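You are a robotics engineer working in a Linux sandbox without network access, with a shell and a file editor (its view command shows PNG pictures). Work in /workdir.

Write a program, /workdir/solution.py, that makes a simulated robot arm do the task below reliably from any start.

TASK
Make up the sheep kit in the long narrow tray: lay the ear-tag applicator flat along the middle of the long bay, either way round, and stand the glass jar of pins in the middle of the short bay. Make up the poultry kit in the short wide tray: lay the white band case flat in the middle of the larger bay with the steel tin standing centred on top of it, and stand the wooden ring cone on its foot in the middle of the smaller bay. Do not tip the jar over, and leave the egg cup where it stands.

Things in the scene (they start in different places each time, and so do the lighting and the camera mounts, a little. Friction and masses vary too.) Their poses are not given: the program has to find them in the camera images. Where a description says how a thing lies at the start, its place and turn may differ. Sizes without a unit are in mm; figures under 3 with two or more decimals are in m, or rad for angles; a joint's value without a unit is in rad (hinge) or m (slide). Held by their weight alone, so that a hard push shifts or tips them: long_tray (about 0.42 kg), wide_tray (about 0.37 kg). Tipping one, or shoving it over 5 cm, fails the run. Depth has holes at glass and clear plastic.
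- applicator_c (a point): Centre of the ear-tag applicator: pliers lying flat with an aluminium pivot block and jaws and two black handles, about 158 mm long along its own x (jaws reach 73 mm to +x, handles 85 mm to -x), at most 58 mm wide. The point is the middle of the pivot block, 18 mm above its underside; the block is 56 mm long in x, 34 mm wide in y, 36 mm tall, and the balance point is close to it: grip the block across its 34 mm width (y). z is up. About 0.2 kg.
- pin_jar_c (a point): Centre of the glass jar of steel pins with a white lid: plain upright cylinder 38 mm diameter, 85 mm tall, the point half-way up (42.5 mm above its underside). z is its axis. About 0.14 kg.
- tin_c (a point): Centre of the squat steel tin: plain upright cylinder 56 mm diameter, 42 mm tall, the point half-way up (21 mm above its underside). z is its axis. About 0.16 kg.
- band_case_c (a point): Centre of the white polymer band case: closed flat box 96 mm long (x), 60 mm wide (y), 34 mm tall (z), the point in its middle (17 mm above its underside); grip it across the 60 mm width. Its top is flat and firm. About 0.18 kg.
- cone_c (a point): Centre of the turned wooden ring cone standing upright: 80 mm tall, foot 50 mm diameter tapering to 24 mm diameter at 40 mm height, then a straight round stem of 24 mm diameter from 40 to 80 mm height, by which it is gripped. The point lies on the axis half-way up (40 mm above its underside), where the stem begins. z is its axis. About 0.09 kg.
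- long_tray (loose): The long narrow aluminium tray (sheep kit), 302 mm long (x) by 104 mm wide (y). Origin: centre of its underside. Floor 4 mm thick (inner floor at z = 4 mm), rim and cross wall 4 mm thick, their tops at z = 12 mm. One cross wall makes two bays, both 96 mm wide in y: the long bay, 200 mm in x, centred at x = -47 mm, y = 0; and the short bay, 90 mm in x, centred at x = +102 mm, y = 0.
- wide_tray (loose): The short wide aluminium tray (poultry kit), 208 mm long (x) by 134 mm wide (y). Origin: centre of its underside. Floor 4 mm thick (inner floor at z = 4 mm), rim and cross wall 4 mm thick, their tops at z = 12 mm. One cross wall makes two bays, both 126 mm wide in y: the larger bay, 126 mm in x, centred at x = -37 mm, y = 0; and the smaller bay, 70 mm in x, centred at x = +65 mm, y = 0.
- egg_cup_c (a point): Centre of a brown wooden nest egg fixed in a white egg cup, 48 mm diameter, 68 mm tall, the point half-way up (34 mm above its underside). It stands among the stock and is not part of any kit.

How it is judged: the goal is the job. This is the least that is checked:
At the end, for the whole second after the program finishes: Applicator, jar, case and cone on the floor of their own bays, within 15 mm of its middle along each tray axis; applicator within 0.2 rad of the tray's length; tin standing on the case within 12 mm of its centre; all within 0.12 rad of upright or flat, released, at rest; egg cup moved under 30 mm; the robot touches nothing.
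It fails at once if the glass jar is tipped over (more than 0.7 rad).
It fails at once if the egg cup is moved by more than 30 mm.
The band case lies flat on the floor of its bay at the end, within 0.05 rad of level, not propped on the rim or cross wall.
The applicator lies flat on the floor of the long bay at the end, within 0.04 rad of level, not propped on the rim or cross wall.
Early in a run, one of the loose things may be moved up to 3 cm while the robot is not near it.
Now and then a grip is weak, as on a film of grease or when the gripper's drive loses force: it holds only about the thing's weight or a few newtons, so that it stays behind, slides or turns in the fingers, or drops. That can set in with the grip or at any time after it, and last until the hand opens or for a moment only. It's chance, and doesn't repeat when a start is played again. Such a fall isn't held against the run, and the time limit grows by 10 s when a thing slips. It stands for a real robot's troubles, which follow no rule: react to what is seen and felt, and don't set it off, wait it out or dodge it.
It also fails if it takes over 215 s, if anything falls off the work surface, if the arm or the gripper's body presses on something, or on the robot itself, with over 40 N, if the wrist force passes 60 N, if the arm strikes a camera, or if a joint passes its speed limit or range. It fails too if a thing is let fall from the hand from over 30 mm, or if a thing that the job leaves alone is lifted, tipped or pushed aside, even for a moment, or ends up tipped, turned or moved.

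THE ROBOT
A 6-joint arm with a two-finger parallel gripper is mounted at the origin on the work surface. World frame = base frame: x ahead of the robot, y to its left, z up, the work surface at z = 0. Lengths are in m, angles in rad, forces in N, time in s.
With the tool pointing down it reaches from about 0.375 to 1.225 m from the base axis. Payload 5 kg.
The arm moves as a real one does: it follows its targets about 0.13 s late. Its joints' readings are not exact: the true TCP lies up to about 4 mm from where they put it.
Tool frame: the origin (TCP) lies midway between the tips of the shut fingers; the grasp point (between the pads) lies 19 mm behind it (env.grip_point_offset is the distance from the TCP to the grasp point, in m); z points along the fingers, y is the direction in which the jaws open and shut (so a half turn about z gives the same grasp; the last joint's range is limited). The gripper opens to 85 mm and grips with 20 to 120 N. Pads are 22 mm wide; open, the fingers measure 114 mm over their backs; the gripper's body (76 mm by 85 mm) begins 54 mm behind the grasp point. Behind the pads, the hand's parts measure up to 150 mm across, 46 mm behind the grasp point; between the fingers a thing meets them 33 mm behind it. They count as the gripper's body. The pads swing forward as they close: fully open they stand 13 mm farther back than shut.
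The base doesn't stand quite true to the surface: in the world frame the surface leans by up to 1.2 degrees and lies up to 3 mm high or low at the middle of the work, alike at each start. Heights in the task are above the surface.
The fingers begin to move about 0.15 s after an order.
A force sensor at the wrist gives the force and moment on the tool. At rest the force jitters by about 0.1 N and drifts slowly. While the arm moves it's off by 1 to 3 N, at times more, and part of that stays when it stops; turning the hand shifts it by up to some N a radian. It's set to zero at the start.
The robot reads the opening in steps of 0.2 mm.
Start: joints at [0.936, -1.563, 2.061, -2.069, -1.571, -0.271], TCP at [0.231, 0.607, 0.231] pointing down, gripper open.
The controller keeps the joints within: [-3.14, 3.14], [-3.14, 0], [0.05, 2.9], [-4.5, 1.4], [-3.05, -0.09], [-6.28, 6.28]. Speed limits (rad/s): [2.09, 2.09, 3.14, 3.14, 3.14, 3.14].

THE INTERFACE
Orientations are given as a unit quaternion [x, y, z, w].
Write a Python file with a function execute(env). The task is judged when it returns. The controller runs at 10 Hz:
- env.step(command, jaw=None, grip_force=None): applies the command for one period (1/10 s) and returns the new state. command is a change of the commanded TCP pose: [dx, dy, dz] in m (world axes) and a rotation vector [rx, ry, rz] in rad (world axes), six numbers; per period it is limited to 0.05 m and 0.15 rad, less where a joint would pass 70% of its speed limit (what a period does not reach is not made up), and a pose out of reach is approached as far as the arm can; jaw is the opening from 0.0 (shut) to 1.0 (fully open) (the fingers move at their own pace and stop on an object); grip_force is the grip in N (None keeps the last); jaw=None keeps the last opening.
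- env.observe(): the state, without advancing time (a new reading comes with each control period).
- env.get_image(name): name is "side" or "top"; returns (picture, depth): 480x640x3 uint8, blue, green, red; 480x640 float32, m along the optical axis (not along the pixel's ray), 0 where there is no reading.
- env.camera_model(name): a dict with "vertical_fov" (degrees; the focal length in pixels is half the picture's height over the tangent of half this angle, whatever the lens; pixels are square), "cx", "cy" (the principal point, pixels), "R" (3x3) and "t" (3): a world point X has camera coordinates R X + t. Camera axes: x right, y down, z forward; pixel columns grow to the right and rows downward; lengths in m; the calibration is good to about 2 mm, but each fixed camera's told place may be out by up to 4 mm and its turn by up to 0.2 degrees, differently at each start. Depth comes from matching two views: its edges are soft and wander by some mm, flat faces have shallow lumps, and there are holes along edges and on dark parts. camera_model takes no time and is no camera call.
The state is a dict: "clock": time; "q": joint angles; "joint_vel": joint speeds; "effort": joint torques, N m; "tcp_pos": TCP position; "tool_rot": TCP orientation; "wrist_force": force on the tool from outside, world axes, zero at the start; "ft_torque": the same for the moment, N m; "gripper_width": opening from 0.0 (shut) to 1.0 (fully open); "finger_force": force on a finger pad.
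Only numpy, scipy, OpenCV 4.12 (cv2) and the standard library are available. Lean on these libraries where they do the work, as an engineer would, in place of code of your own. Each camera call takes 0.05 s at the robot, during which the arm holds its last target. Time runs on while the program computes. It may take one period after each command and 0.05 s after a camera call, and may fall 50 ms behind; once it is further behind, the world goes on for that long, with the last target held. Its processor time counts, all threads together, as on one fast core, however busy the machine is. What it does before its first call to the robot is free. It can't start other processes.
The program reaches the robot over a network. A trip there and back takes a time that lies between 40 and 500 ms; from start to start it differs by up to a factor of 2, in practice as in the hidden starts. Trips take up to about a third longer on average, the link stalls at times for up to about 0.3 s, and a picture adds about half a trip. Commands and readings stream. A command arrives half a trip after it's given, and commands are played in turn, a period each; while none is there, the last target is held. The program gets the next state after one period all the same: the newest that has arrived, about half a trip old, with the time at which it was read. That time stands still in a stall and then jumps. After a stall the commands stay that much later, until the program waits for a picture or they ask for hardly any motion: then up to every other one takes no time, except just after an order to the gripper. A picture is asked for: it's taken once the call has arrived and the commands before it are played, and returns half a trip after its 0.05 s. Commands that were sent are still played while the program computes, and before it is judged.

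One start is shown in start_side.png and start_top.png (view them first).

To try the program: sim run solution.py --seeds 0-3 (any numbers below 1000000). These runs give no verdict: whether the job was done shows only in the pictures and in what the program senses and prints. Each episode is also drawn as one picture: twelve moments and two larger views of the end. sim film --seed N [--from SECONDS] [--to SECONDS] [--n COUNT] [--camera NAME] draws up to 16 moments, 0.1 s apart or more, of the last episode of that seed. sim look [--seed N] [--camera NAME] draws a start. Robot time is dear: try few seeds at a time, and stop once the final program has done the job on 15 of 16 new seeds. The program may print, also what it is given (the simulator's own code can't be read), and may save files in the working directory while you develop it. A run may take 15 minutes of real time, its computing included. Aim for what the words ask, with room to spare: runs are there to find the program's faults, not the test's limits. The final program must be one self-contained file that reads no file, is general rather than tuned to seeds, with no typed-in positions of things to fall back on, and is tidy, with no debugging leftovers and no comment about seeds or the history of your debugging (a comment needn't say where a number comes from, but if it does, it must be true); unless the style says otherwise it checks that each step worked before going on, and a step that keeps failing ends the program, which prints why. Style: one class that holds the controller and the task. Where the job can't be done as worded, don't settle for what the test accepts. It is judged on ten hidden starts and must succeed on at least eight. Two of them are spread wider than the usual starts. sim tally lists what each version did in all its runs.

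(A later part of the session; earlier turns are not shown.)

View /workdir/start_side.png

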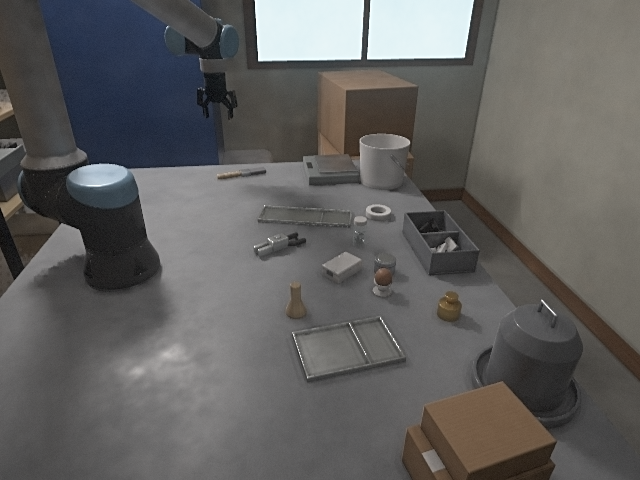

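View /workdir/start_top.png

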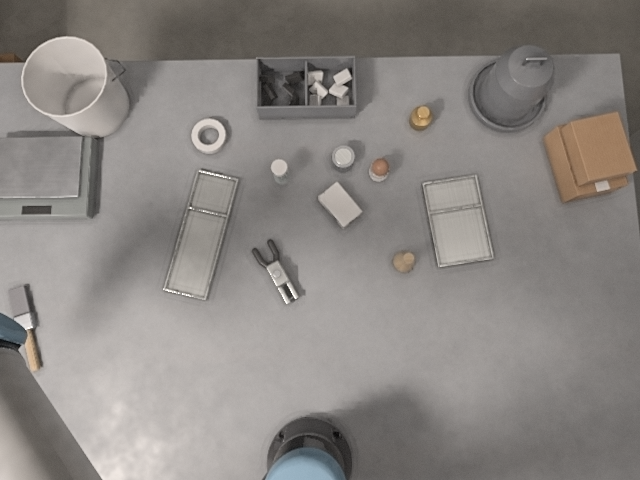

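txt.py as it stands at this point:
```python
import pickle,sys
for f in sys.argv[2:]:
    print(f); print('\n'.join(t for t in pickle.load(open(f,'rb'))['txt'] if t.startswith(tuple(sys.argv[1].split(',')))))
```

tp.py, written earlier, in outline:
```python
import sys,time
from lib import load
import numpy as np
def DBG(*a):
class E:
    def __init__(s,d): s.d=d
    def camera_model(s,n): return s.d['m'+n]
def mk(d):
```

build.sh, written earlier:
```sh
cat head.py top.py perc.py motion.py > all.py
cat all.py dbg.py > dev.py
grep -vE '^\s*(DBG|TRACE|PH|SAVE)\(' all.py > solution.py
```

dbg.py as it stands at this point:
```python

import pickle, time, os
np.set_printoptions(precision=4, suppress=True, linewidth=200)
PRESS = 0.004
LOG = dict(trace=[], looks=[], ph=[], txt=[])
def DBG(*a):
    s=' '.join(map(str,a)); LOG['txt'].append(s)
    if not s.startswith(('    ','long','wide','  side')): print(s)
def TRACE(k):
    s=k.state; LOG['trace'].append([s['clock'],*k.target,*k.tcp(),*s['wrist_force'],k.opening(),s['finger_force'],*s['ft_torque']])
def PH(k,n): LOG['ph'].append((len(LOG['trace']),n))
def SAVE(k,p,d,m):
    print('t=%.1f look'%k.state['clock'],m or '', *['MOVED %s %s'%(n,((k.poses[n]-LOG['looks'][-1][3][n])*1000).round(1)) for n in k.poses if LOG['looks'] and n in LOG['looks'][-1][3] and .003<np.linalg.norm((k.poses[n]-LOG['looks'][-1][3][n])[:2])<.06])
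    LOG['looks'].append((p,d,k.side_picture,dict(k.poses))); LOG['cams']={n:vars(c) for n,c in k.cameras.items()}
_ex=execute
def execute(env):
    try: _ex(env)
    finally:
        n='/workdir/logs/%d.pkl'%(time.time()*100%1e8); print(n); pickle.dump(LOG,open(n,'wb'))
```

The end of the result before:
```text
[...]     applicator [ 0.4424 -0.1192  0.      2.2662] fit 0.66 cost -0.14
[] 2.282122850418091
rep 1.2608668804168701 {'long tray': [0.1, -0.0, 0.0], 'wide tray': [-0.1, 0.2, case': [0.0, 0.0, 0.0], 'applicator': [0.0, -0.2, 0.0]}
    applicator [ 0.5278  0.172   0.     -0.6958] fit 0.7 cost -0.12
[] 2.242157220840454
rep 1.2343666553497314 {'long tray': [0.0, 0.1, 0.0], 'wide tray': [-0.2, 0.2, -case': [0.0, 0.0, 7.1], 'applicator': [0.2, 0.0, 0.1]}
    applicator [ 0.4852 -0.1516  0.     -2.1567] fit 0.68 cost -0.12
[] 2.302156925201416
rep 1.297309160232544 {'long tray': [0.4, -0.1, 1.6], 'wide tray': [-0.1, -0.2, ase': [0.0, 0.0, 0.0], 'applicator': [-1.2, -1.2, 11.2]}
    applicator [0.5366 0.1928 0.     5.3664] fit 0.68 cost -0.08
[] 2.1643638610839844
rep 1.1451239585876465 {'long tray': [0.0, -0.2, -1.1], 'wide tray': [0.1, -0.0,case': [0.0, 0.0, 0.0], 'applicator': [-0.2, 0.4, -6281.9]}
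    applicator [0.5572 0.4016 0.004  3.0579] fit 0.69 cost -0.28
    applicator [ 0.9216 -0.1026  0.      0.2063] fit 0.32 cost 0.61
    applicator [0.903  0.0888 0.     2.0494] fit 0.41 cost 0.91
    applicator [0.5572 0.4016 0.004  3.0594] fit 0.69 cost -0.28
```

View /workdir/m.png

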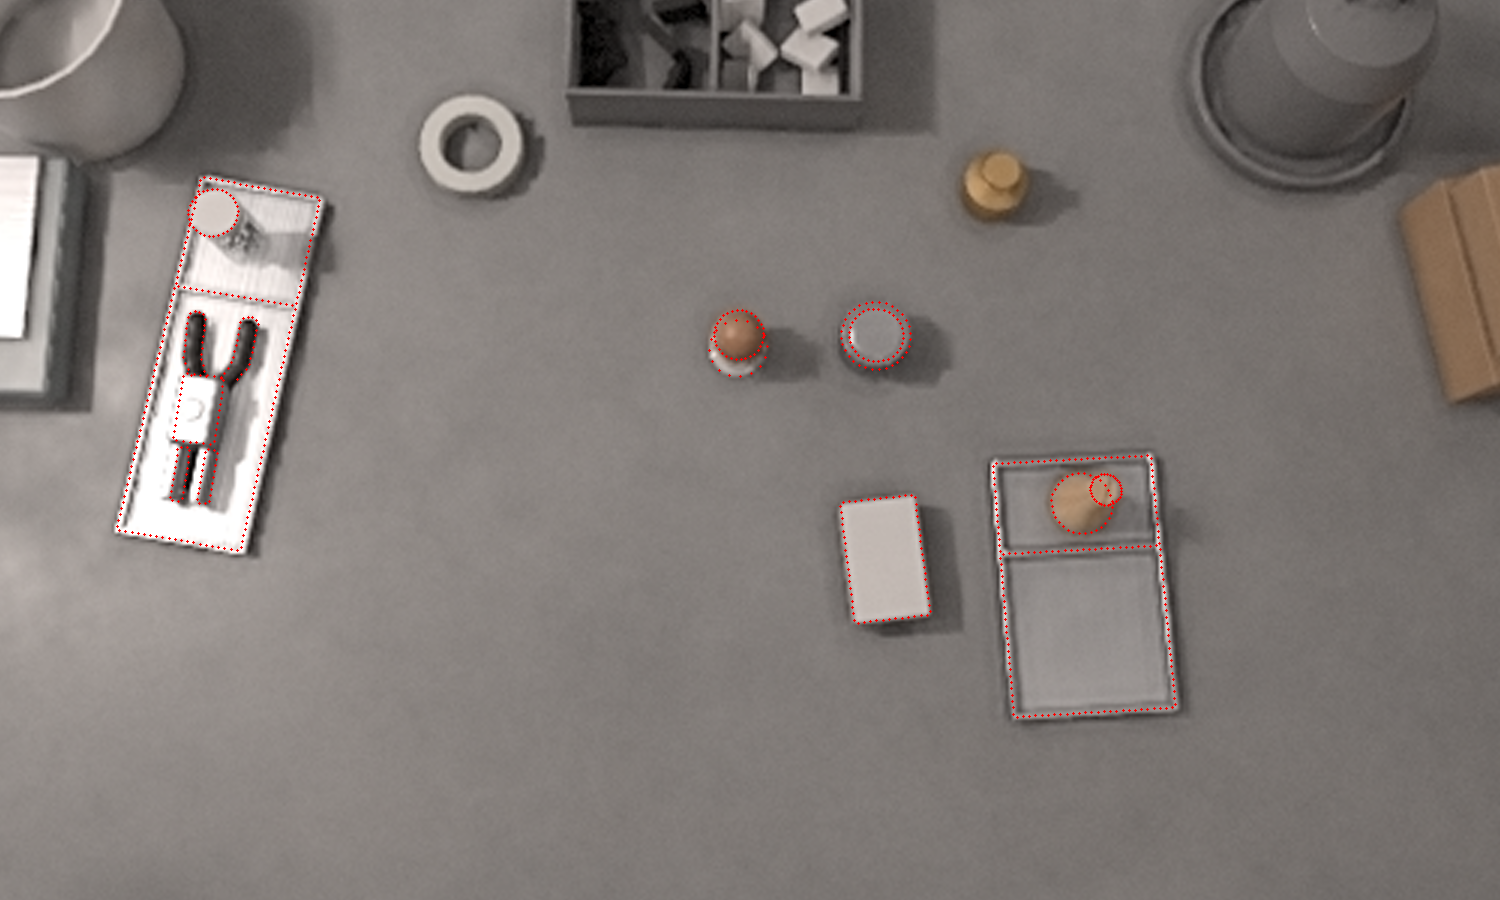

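```bash
cd /workdir; python3 - <<'E'
s=open('head.py').read()
i=s.index('    "jar": R'); j=s.index('    "tin": R'); k=s.index('    "case": R')
s=s[:i]+s[j:k]+s[i:j]+s[k:]
open('head.py','w').write(s)
E
sed -i "s/'  side')): print/'  side','  ease')): print/" dbg.py; sh build.sh; sim run dev.py --seeds 3-6 | tee r.txt; python3 txt.py "  side" $(grep -o 'logs/.*pkl' r.txt) | grep -E "True|tray|logs" | paste -s
```

```text
seed 3: ran (118.71 s, 5.09 s of it while the program computed)
  peaks (forces smoothed over 0.04 s; joint_speed as a share of its limit): {'wrist_N': 17.12, 'joint_speed': 0.47}
  printed:
    t=2.9 look 
    move applicator pick [ 0.3742 -0.2166  0.0122  1.369 ] place [0.3458 0.3597 0.0162 2.9358] open 0.07400000000000001 room 0.02 z [0.07 0.07] 0.095
    applicator: the applicator has moved; looking again
    t=12.7 look  MOVED applicator [-19.8   1.8   0.    3.4]
    move applicator pick [ 0.3544 -0.2148  0.0122  1.3724] place [0.3458 0.3597 0.0162 2.9358] open 0.07400000000000001 room 0.02 z [0.07 0.07] 0.095
      down 0.0 width 33.6 [-1.9 -3.8 15.8] 8.4
    t=36.2 look 
      miss [ 0.627  -0.1434] yaw -0.00035963731660659803 offset [-0.4586  0.0128]
    move case pick [ 0.5324 -0.1676  0.0094  0.6658] place [ 0.4566 -0.4218  0.0134  0.06  ] open 0.085 room 0.0125 z [0.045 0.045] 0.045
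      down -0.0 width 59.7 [ 0.3 -0.5 -1.5] 5.9
    t=56.8 look 
      miss [ 2.8156 -5.8079] yaw 0.015000000000000124 offset [-2.3722  3.3082]
    move tin pick [0.412  0.2072 0.0163 0.5236] place [ 0.4594 -0.4276  0.0543  0.5236] open 0.085 room 0.0145 z [0.032  0.0531] 0.053
      down 0.0 width 55.5 [ 0.3  0.  -2.2] 7.8
    t=78.0 look 
      miss [-2.2 -2.8] yaw 0.0 offset [-2.868   3.7624]
    move cone pick [0.516  0.0128 0.0577 0.5236] place [ 0.5584 -0.4155  0.0617  0.5236] open 0.064 room 0.02 z [0.032 0.032] 0.032
      down -0.0 width 23.6 [ 0.3 -0.3 -1.2] 7.6
    t=98.4 look 
      miss [-1.8 -2.2] yaw 0.0 offset [-3.1573  4.0867]
    move jar pick [0.6418 0.067  0.0618 0.5236] place [0.4946 0.3287 0.0658 0.5236] open 0.078 room 0.02 z [0.032 0.032] 0.032
      down 0.0 width 37.5 [-0.9 -0.4  4.4] 7.5
    t=117.2 look 
      miss [-0.8  3.6] yaw 0.0 offset [-2.2894  2.9534]
    Both kits are made up.
    /workdir/logs/22439939.pkl
seed 4: ran (128.93 s, 5.46 s of it while the program computed)
  peaks (forces smoothed over 0.04 s; joint_speed as a share of its limit): {'wrist_N': 23.66, 'joint_speed': 0.44}
  printed:
    t=2.4 look 
    move applicator pick [ 0.6078  0.2548  0.0122 -0.4649] place [0.413  0.4244 0.0162 0.0695] open 0.07400000000000001 room 0.02 z [0.07 0.07] 0.07
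      down 0.0 width 33.8 [-0.1  1.2 -1.8] 8.2
    t=20.5 look  MOVED long tray [-9.3 16.2  0.  -0. ]
      miss [-0.8 -1.4] yaw -0.020146870457260047 offset [0.0688 1.1911]
    move applicator pick [0.4122 0.423  0.0162 0.0494] place [0.4038 0.4406 0.0162 0.0695] open 0.07400000000000001 room 0.02 z [0.032 0.032] 0.032
      down 0.0 width 33.8 [-0.2  1.1 -1.9] 5.8
    t=36.1 look  MOVED applicator [ -8.8  10.4   0.  -94.2]
      miss [-0.386  -7.1755] yaw -0.1143129871634545 offset [-0.8251  4.5636]
    move case pick [ 0.5636 -0.0347  0.0094  1.4596] place [ 0.4137 -0.2861  0.0134  0.2078] open 0.085 room 0.0125 z [0.0561 0.045 ] 0.056
      down -0.0 width 59.7 [-0.2  1.1 -1.1] 6.1
    t=55.1 look 
      miss [-5.4  1.8] yaw 0.0 offset [2.8913 3.4761]
    move tin pick [0.4502 0.147  0.0163 0.5236] place [ 0.4239 -0.281   0.0543  0.5236] open 0.085 room 0.0145 z [0.032  0.0531] 0.1
      down 0.0 width 55.5 [-2.4  3.  11.3] 7.9
    t=74.6 look 
      miss [-3.1381 -3.5703] yaw 0.0 offset [2.4738 3.8758]
    move applicator pick [ 0.4034  0.4334  0.0162 -0.0419] place [0.4037 0.4408 0.0162 0.0695] open 0.07400000000000001 room 0.02 z [0.032 0.032] 0.032
      down 0.0 width 34.4 [-0.3  1.2  0.2] 8.5
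    t=90.2 look 
      miss [-0.4979 -4.567 ] yaw -0.05503587872971938 offset [3.5543 5.9887]
    move cone pick [ 0.5836 -0.13    0.0577  0.5236] place [ 0.5292 -0.2619  0.0617  0.5236] open 0.064 room 0.02 z [0.032 0.032] 0.032
      down -0.0 width 23.4 [ 0.3  0.7 -1.1] 7.7
    t=107.4 look  MOVED applicator [  0.2   6.8   0.  107.1]
      miss [-1.0295 -0.1042] yaw 0.0 offset [3.7131 5.8749]
    move jar pick [0.4776 0.028  0.0618 0.5236] place [0.5494 0.4509 0.0658 0.5236] open 0.078 room 0.02 z [0.032 0.032] 0.032
    SETTLE FAIL [0.0011 0.0007 0.0016]
      down 0.0 width 37.5 [-4.8 -0.2 23.2] 10.5
    t=127.5 look  MOVED applicator [  -0.2   -6.6    0.  -104.5]
      miss [0.6259 3.1234] yaw 0.0 offset [4.4282 5.1806]
    Both kits are made up.
    /workdir/logs/22442360.pkl
seed 5: ran (121.4 s, 5.41 s of it while the program computed)
  peaks (forces smoothed over 0.04 s; joint_speed as a share of its limit): {'wrist_N': 13.17, 'joint_speed': 0.47}
  printed:
    t=2.9 look 
    move applicator pick [ 0.464  -0.054   0.0122  1.2702] place [0.5292 0.3078 0.0162 0.0985] open 0.07400000000000001 room 0.02 z [0.07 0.07] 0.07
    applicator: the case has moved; looking again
    t=11.3 look  MOVED case [ 18.4 -13.8   0.   -7.1]
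    move applicator pick [ 0.4636 -0.054   0.0122  1.2721] place [0.5292 0.3078 0.0162 0.0985] open 0.07400000000000001 room 0.02 z [0.07 0.07] 0.07
      down 0.0 width 33.8 [ 0.6 -0.5 -2. ] 4.0
    t=30.7 look 
      miss [ 2.2 -3.6] yaw 0.010214575325872222 offset [0.4646 2.8747]
    move case pick [0.6768 0.0904 0.0094 0.2779] place [ 0.3542 -0.2923  0.0134 -0.1545] open 0.085 room 0.0125 z [0.045 0.045] 0.045
    case: it slipped from the fingers; looking again
    t=42.2 look 
    move case pick [0.6764 0.0918 0.0094 0.2862] place [ 0.3542 -0.2921  0.0134 -0.1537] open 0.085 room 0.0125 z [0.045 0.045] 0.045
      down -0.0 width 59.5 [ 1.1 -0.5 -1.8] 6.5
    t=63.1 look 
      miss [2.8309 6.3125] yaw 3.1395162378990378 offset [-2.5144  0.1815]
    move tin pick [0.4914 0.1864 0.0163 0.5236] place [ 0.357  -0.2858  0.0543  0.5236] open 0.085 room 0.0145 z [0.032  0.0531] 0.053
      down 0.0 width 55.3 [-1.4  2.  11.9] 9.5
    t=82.8 look 
      miss [-1.  6.] yaw 0.0 offset [ 0.074  -1.3426]
    move cone pick [ 0.5506 -0.2008  0.0577  0.5236] place [ 0.4554 -0.3077  0.0617  0.5236] open 0.064 room 0.02 z [0.032 0.032] 0.032
      down -0.0 width 23.4 [ 0.6  0.1 -0.9] 9.5
    t=101.2 look 
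      miss [0.5707 0.6689] yaw 0.0 offset [ 0.1737 -1.4259]
    move jar pick [ 0.6782 -0.0916  0.0618  0.5236] place [0.6743 0.3221 0.0658 0.5236] open 0.078 room 0.02 z [0.032 0.032] 0.032
      down 0.0 width 37.5 [ 0.6 -0.2 -1.7] 8.3
    t=119.9 look 
      miss [ 2.2 -2.6] yaw 0.0 offset [-0.7606 -0.4197]
    Both kits are made up.
    /workdir/logs/22441538.pkl
seed 6: ran (101.81 s, 3.77 s of it while the program computed)
  peaks (forces smoothed over 0.04 s; joint_speed as a share of its limit): {'wrist_N': 13.39, 'joint_speed': 0.42}
  printed:
    t=2.4 look 
    move applicator pick [ 0.4424 -0.1192  0.0122 -0.8754] place [ 0.3836 -0.3473  0.0162 -0.0401] open 0.07400000000000001 room 0.02 z [0.07 0.07] 0.07
      down 0.0 width 33.8 [ 0.5 -0.9 -1.6] 4.3
    t=23.4 look 
      miss [-1.6369 -3.0977] yaw 0.015178797012435297 offset [-0.1585  2.4218]
    move case pick [0.5186 0.0378 0.0094 0.7937] place [0.5406 0.39   0.0134 0.2361] open 0.085 room 0.0125 z [0.0467 0.045 ] 0.051
      down -0.0 width 59.7 [-1.4 -0.9  6.6] 6.9
    t=43.1 look 
      miss [0.4165 0.8292] yaw 0.011414167319763191 offset [-0.2129  2.2501]
    move tin pick [ 0.6236 -0.1976  0.0163  0.5236] place [0.541  0.3908 0.0543 0.5236] open 0.085 room 0.0145 z [0.032  0.0531] 0.053
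      down 0.0 width 55.5 [-2.6 -1.1 10.4] 8.1
    t=63.7 look 
      miss [0.4 0.8] yaw 0.0 offset [0.0595 2.1239]
    move cone pick [0.5634 0.157  0.0577 0.5236] place [0.6398 0.4139 0.0617 0.5236] open 0.064 room 0.02 z [0.032 0.032] 0.032
      down -0.0 width 23.4 [-0.1  0.1  1.9] 8.5
    t=80.6 look 
      miss [ 2.2083 -0.8568] yaw 0.0 offset [-0.6562  2.623 ]
    move jar pick [0.6732 0.0664 0.0618 0.5236] place [ 0.5356 -0.3532  0.0658  0.5236] open 0.078 room 0.02 z [0.032 0.032] 0.032
      down 0.0 width 37.5 [ 0.7 -0.1 -1.3] 9.5
    t=100.4 look 
      miss [-0.8  0.4] yaw 0.0 offset [-0.4281  2.4065]
    Both kits are made up.
    /workdir/logs/22437966.pkl
seed 3 drawn, picture: /workdir/pics/film_23_3.png
seed 4 drawn, picture: /workdir/pics/film_23_4.png
seed 5 drawn, picture: /workdir/pics/film_23_5.png
seed 6 drawn, picture: /workdir/pics/film_23_6.png
4 run
logs/22439939.pkl	  side long tray 0.52 0.52 False	  side wide tray 1.0 1.0 False	  side applicator 0.03 0.91 True	  side long tray 0.53 0.53 False	  side wide tray 1.0 1.0 False	  side long tray 0.36 0.5 False	  side case 0.78 0.78 True	  side tin 0.96 0.96 True	  side cone 0.97 0.97 True	  side jar 0.98 0.98 True	logs/22442360.pkl	  side long tray -0.07 0.52 False	  side wide tray 0.97 0.97 False	  side applicator 0.95 0.95 True	  side long tray -0.01 0.4 False	  side long tray 0.94 0.94 False	  side wide tray 0.99 0.99 False	  side long tray 0.12 0.47 False	  side case 0.95 0.95 True	  side tin 0.96 0.96 True	  side cone 0.96 0.96 True	  side jar 0.95 0.95 True	logs/22441538.pkl	  side long tray 0.35 0.35 False	  side wide tray 0.89 0.89 False	  side long tray 0.36 0.36 False	  side wide tray 0.88 0.88 False	  side long tray 0.71 0.71 False	  side case 0.84 0.84 True	  side tin 0.99 0.99 True	  side cone 0.99 0.99 True	  side jar 0.88 0.88 True	logs/22437966.pkl	  side long tray 0.98 0.98 False	  side wide tray 0.44 0.44 False	  side applicator 0.88 0.88 True	  side long tray 0.56 0.56 False	  side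 long tray 0.98 0.98 False	  side wide tray 0.18 0.35 False	  side case 0.93 0.93 True	  side wide tray 0.37 0.37 False	  side tin 0.97 0.97 True	  side cone 0.9 0.9 True	  side jar 0.89 0.89 True
```

```bash
cd /workdir; cat > z.py <<'E'
# zoomed crops: z.py log:look:name ...   (raw | logged fit | fit by current code)
import tp,sys,pickle,cv2,numpy as np
from tp import *
tp.DBG=lambda *a:0
T=[]
for a in sys.argv[1:]:
    f,i,n=a.split(':'); L=pickle.load(open('logs/%s.pkl'%f,'rb')); p,d,s,old=L['looks'][int(i)][:4]
    k=K(); k.cameras={n:Record(**c) for n,c in L['cams'].items()}; k.poses=dict(old); k.park=np.array([.23,.6,.23,1.2])
    k.interpret(p,d); print(a,((k.poses[n]-old[n])*1000).round(1))
    u,v=k.project(old[n][:2],.03).astype(int); S=5
    T.append(np.hstack([x[(v-44)*S:(v+44)*S,(u-40)*S:(u+40)*S] for x in (cv2.resize(p,None,fx=S,fy=S,interpolation=cv2.INTER_CUBIC),draw(k,p,S))]))
T+=[T[0]*0]*(len(T)%2)
cv2.imwrite('m.png',np.vstack([np.hstack(T[i:i+2]) for i in range(0,len(T),2)]))
E
OPENBLAS_NUM_THREADS=1 python3 z.py 22442360:2:applicator 22442360:6:applicator 22439939:3:case 22439939:4:tin 22441538:4:case 22441538:5:tin 22442360:3:case 22442360:4:tin
```

View /workdir/m.png

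```text
22442360:2:applicator [0. 0. 0. 0.]
22442360:6:applicator [  -0.2   -6.8    0.  -107.1]
22439939:3:case [0. 0. 0. 0.]
22439939:4:tin [0. 0. 0. 0.]
22441538:4:case [-0.6  0.   0.   0. ]
22441538:5:tin [0. 0. 0. 0.]
22442360:3:case [0. 0. 0. 0.]
22442360:4:tin [0. 0. 0. 0.]
```

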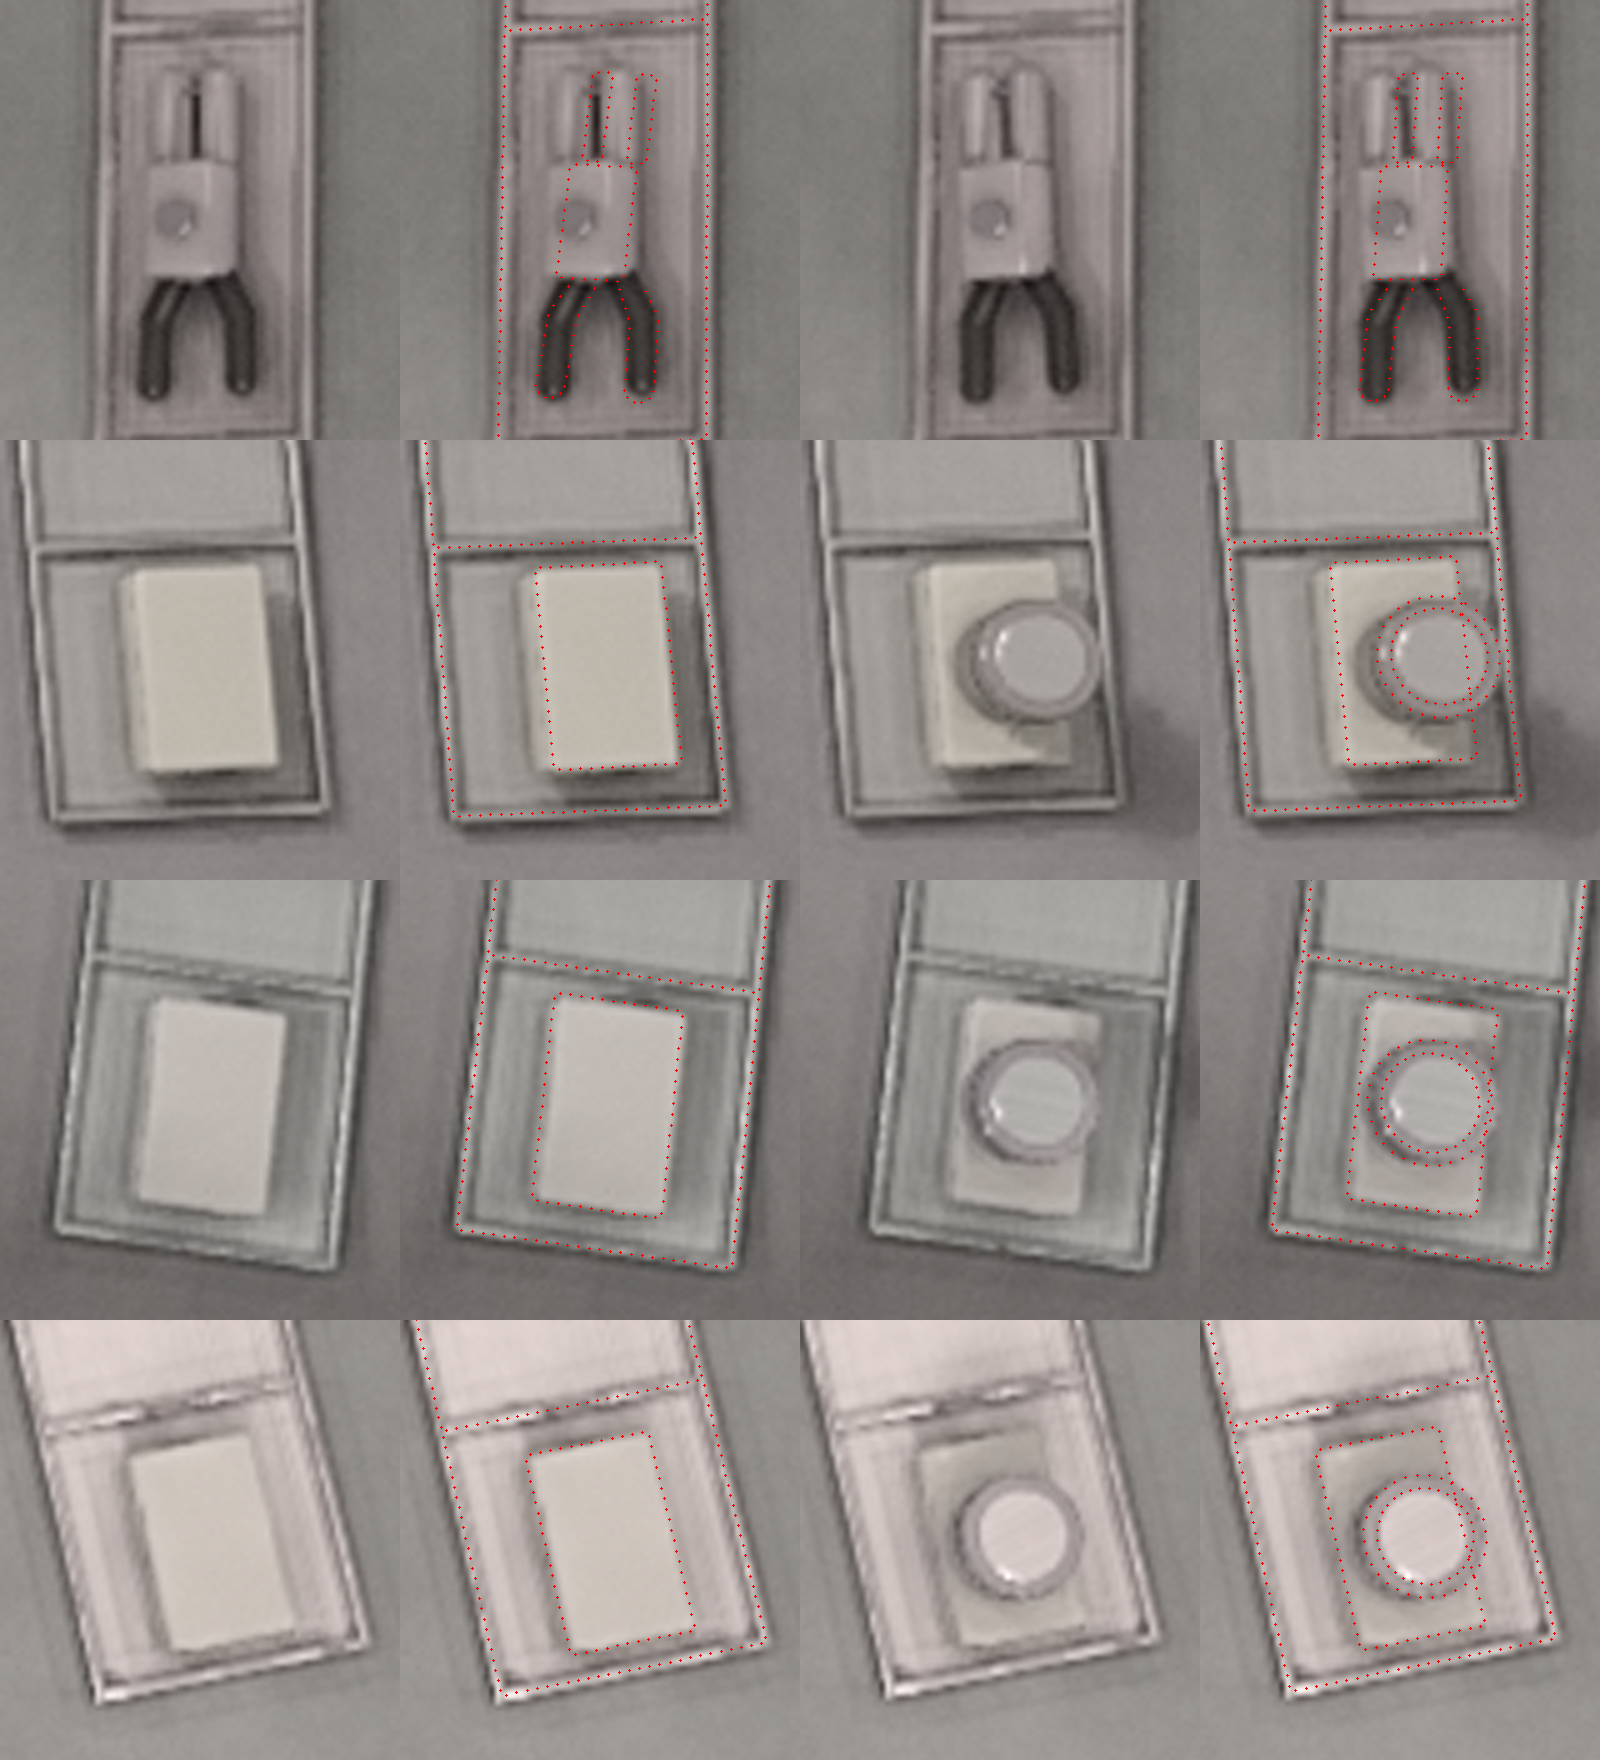

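```bash
cd /workdir; cat > ta.py <<'E'
import tp,sys,pickle,cv2,glob,numpy as np
from tp import *
tp.DBG=lambda *a:0
base=THINGS['applicator'].edges
for f in sorted(glob.glob('logs/*.pkl')):
    L=pickle.load(open(f,'rb'))
    if len(L['looks'])<5 or '22344343' in f: continue
    for i in (0,2,3,len(L['looks'])-2,len(L['looks'])-1):
        p,d,s,old=L['looks'][i][:4]
        k=K(); k.cameras={n:Record(**c) for n,c in L['cams'].items()}; k.poses=dict(old); v=k.make_view(p,d); cam=k.cameras['top']
        pose=k.point_handles(v,old['applicator']); tr=old['long tray']; out=[]
        foot=contour(BLOCK,1); tc=((-cam.R.T@cam.t)[:2]-pose[:2])@turn(pose[3]); foot=foot[foot[:,3:]@tc>.1]
        for e,sat in ((base,.08),(base,.3),(np.vstack([base,foot]),.08),(np.vstack([base,foot]),.3),(np.vstack([base,foot]),3)):
            q,fit=k.fit_outline(v,e,pose,True,lambda *a:k.edge_strength(*a)*.08/sat)
            r=(q[:2]-tr[:2])@turn(tr[3])*1000; out.append('%6.1f %6.1f %6.3f'%(r[0],r[1],wrap(q[3]-tr[3],np.pi)))
        r=(pose[:2]-tr[:2])@turn(tr[3])*1000
        print(f[5:13],i,' | '.join(out),'|| %6.1f %6.1f %6.3f'%(r[0],r[1],wrap(pose[3]-tr[3],np.pi)))
E
OPENBLAS_NUM_THREADS=1 python3 ta.py
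```

```text
22377074 0   30.2  338.9  0.210 |   31.0  338.9  0.210 |   30.2  338.9  0.210 |   30.2  338.9  0.210 |   31.4  338.9  0.214 ||   32.7  335.3  0.248
22377074 2  -45.3   -1.2 -0.032 |  -45.3   -1.2 -0.032 |  -46.1   -1.2 -0.032 |  -44.9   -1.2 -0.032 |  -44.5   -1.6 -0.032 ||  -42.7   -1.6  0.028
22377074 3  -44.9   -1.4 -0.031 |  -44.9   -1.4 -0.031 |  -46.5   -1.3 -0.026 |  -44.9   -1.4 -0.031 |  -44.9   -1.4 -0.031 ||  -40.9    0.4  0.068
22377074 5  -45.2   -1.3 -0.030 |  -44.8   -1.3 -0.030 |  -44.8   -1.3 -0.030 |  -44.4   -1.3 -0.030 |  -44.4   -1.3 -0.030 ||  -42.6    0.5  0.068
22377074 6  -44.7   -1.4 -0.031 |  -44.7   -1.4 -0.031 |  -46.3   -1.4 -0.026 |  -44.7   -1.4 -0.031 |  -44.7   -1.4 -0.031 ||  -40.7    0.4  0.068
22381235 0   77.4  456.6  1.498 |   77.8  456.5  1.503 |   77.4  456.6  1.498 |   77.4  456.6  1.503 |   77.8  456.5  1.503 ||   82.3  455.3  1.530
22381235 2  -40.7    0.4  0.015 |  -39.7    0.3  0.015 |  -41.1    0.5  0.015 |  -38.9    0.3  0.015 |  -39.3    0.3  0.020 ||  -37.8   -3.1  0.058
22381235 3  -40.9    0.4  0.015 |  -39.9    0.4  0.015 |  -38.9    0.7  0.020 |  -39.1    0.3  0.015 |  -39.5    0.3  0.020 ||  -38.0   -3.0  0.058
22381235 6  -41.0    0.5  0.018 |  -40.4    0.4  0.018 |  -41.0    0.5  0.018 |  -40.4    0.4  0.018 |  -39.6   -0.0  0.013 ||  -39.9   -3.6  0.051
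22381235 7  -40.8    0.6  0.015 |  -40.2    0.1  0.015 |  -40.8    0.6  0.015 |  -38.6    0.4  0.015 |  -39.0    0.0  0.015 ||  -39.7   -3.1  0.058
22385493 0    9.4 -222.9 -1.559 |   10.0 -223.6 -1.554 |    9.3 -222.3 -1.559 |    9.5 -222.3 -1.554 |    9.9 -222.2 -1.554 ||    5.3 -222.5 -1.549
22385493 2    9.4 -222.9 -1.559 |   10.0 -223.6 -1.554 |    9.3 -222.3 -1.559 |    9.5 -222.3 -1.554 |   10.0 -222.6 -1.554 ||    5.3 -222.5 -1.549
22385493 3  -40.1    3.2 -0.015 |  -39.5    4.9 -0.036 |  -39.2    5.0 -0.031 |  -39.5    4.9 -0.036 |  -39.5    4.5 -0.031 ||  -38.5    1.0 -0.036
22385493 7  -45.1   -2.1  0.072 |  -46.5    1.8  0.007 |  -46.2    2.4  0.005 |  -46.1    1.8  0.007 |  -46.5    1.8  0.007 ||  -45.1   -4.3  0.038
22385493 8  -45.1   -2.1  0.072 |  -46.5    1.8  0.007 |  -46.2    2.4  0.005 |  -46.1    1.8  0.007 |  -46.5    1.8  0.007 ||  -45.1   -4.3  0.038
22437966 0   -0.0  230.1 -0.834 |   -0.0  230.1 -0.834 |   -0.4  230.5 -0.834 |   -0.0  230.1 -0.834 |   -0.0  230.1 -0.834 ||    3.5  232.4 -0.817
22437966 2  -51.8   -3.2  0.015 |  -51.8   -3.2  0.015 |  -51.4   -2.8  0.015 |  -51.8   -3.2  0.015 |  -52.2   -2.8  0.011 ||  -51.6   -7.2 -0.006
22437966 3  -51.3   -3.0  0.015 |  -51.7   -3.4  0.015 |  -51.3   -3.0  0.015 |  -51.7   -3.0  0.011 |  -51.7   -3.0  0.011 ||  -51.5   -7.4 -0.006
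22437966 4  -51.2   -3.3  0.015 |  -51.6   -3.3  0.015 |  -51.2   -2.9  0.015 |  -51.6   -2.9  0.010 |  -51.6   -2.9  0.010 ||  -51.1   -7.3 -0.006
22437966 5  -51.7   -3.1  0.013 |  -51.7   -3.1  0.013 |  -51.3   -2.6  0.008 |  -51.7   -3.1  0.013 |  -52.1   -3.1  0.013 ||  -51.6   -7.1 -0.009
22439939 0   95.6 -558.4 -1.567 |   95.4 -557.6 -1.567 |   95.6 -558.4 -1.567 |   95.5 -558.0 -1.567 |   95.5 -558.0 -1.567 ||   91.7 -559.2  1.553
22439939 2  -49.6   -0.1 -0.000 |  -49.2    0.0 -0.000 |  -49.5   -0.4 -0.000 |  -49.1   -0.4 -0.000 |  -49.6   -0.1 -0.000 ||  -50.5   -4.3 -0.022
22439939 3  -49.6   -0.1 -0.002 |  -49.6   -0.1 -0.002 |  -49.5   -0.4  0.003 |  -49.1   -0.4 -0.002 |  -49.6   -0.1 -0.002 ||  -53.0   -3.0 -0.023
22439939 5  -49.4   -0.0 -0.002 |  -49.4   -0.0 -0.002 |  -49.3   -0.4  0.003 |  -49.3   -0.4 -0.002 |  -49.4   -0.0 -0.002 ||  -50.7   -4.4 -0.023
22439939 6  -49.6   -0.1  0.000 |  -49.2    0.0 -0.004 |  -49.5   -0.4  0.000 |  -49.1   -0.4  0.000 |  -49.6   -0.1  0.000 ||  -53.5   -0.9 -0.065
22441538 0 -144.9 -353.6  1.173 | -144.5 -353.2  1.173 | -145.3 -353.5  1.173 | -144.9 -353.4  1.173 | -144.4 -352.6  1.173 || -140.5 -354.0  1.190
22441538 2  -42.2   -3.7  0.009 |  -41.8   -3.7  0.009 |  -42.2   -4.1  0.004 |  -41.8   -3.7  0.009 |  -41.7   -3.3  0.014 ||  -42.6   -7.7  0.026
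22441538 3  -42.0   -3.7  0.006 |  -41.9   -3.3  0.015 |  -42.4   -4.1  0.006 |  -42.0   -3.7  0.006 |  -41.9   -3.3  0.015 ||  -44.6   -7.5  0.027
22441538 6  -41.8   -3.7  0.009 |  -41.4   -3.3  0.014 |  -42.2   -4.0  0.009 |  -41.8   -3.7  0.009 |  -41.4   -3.3  0.014 ||  -42.2   -7.6  0.026
22441538 7  -42.1   -3.5  0.009 |  -42.1   -3.1  0.014 |  -42.6   -3.9  0.004 |  -42.1   -3.5  0.009 |  -41.7   -3.1  0.014 ||  -42.6   -7.5  0.026
22442360 0  138.3 -182.7 -0.538 |  138.3 -182.7 -0.538 |  138.7 -183.2 -0.538 |  138.7 -182.8 -0.538 |  138.7 -182.8 -0.538 ||  136.2 -186.6 -0.516
22442360 2  -44.6   -7.2 -0.112 |  -44.2   -7.3 -0.107 |  -44.6   -7.2 -0.112 |  -44.2   -7.3 -0.112 |  -44.1   -6.9 -0.102 ||  -43.0  -11.3 -0.095
22442360 3  -44.8   -7.3 -0.113 |  -44.8   -7.3 -0.113 |  -44.8   -7.3 -0.113 |  -44.8   -7.3 -0.113 |  -44.8   -6.9 -0.108 ||  -43.3  -11.4 -0.096
22442360 6  -45.3   -4.7 -0.052 |  -44.3    2.7  0.058 |  -43.6    8.1  0.140 |  -43.2    7.6  0.131 |  -43.2    7.6  0.131 ||  -42.5   -1.8  0.070
22442360 7  -44.7    2.5  0.055 |  -44.3    2.9  0.059 |  -43.5    8.2  0.141 |  -43.2    8.0  0.139 |  -43.2    7.6  0.129 ||  -42.7   -0.4  0.086
```

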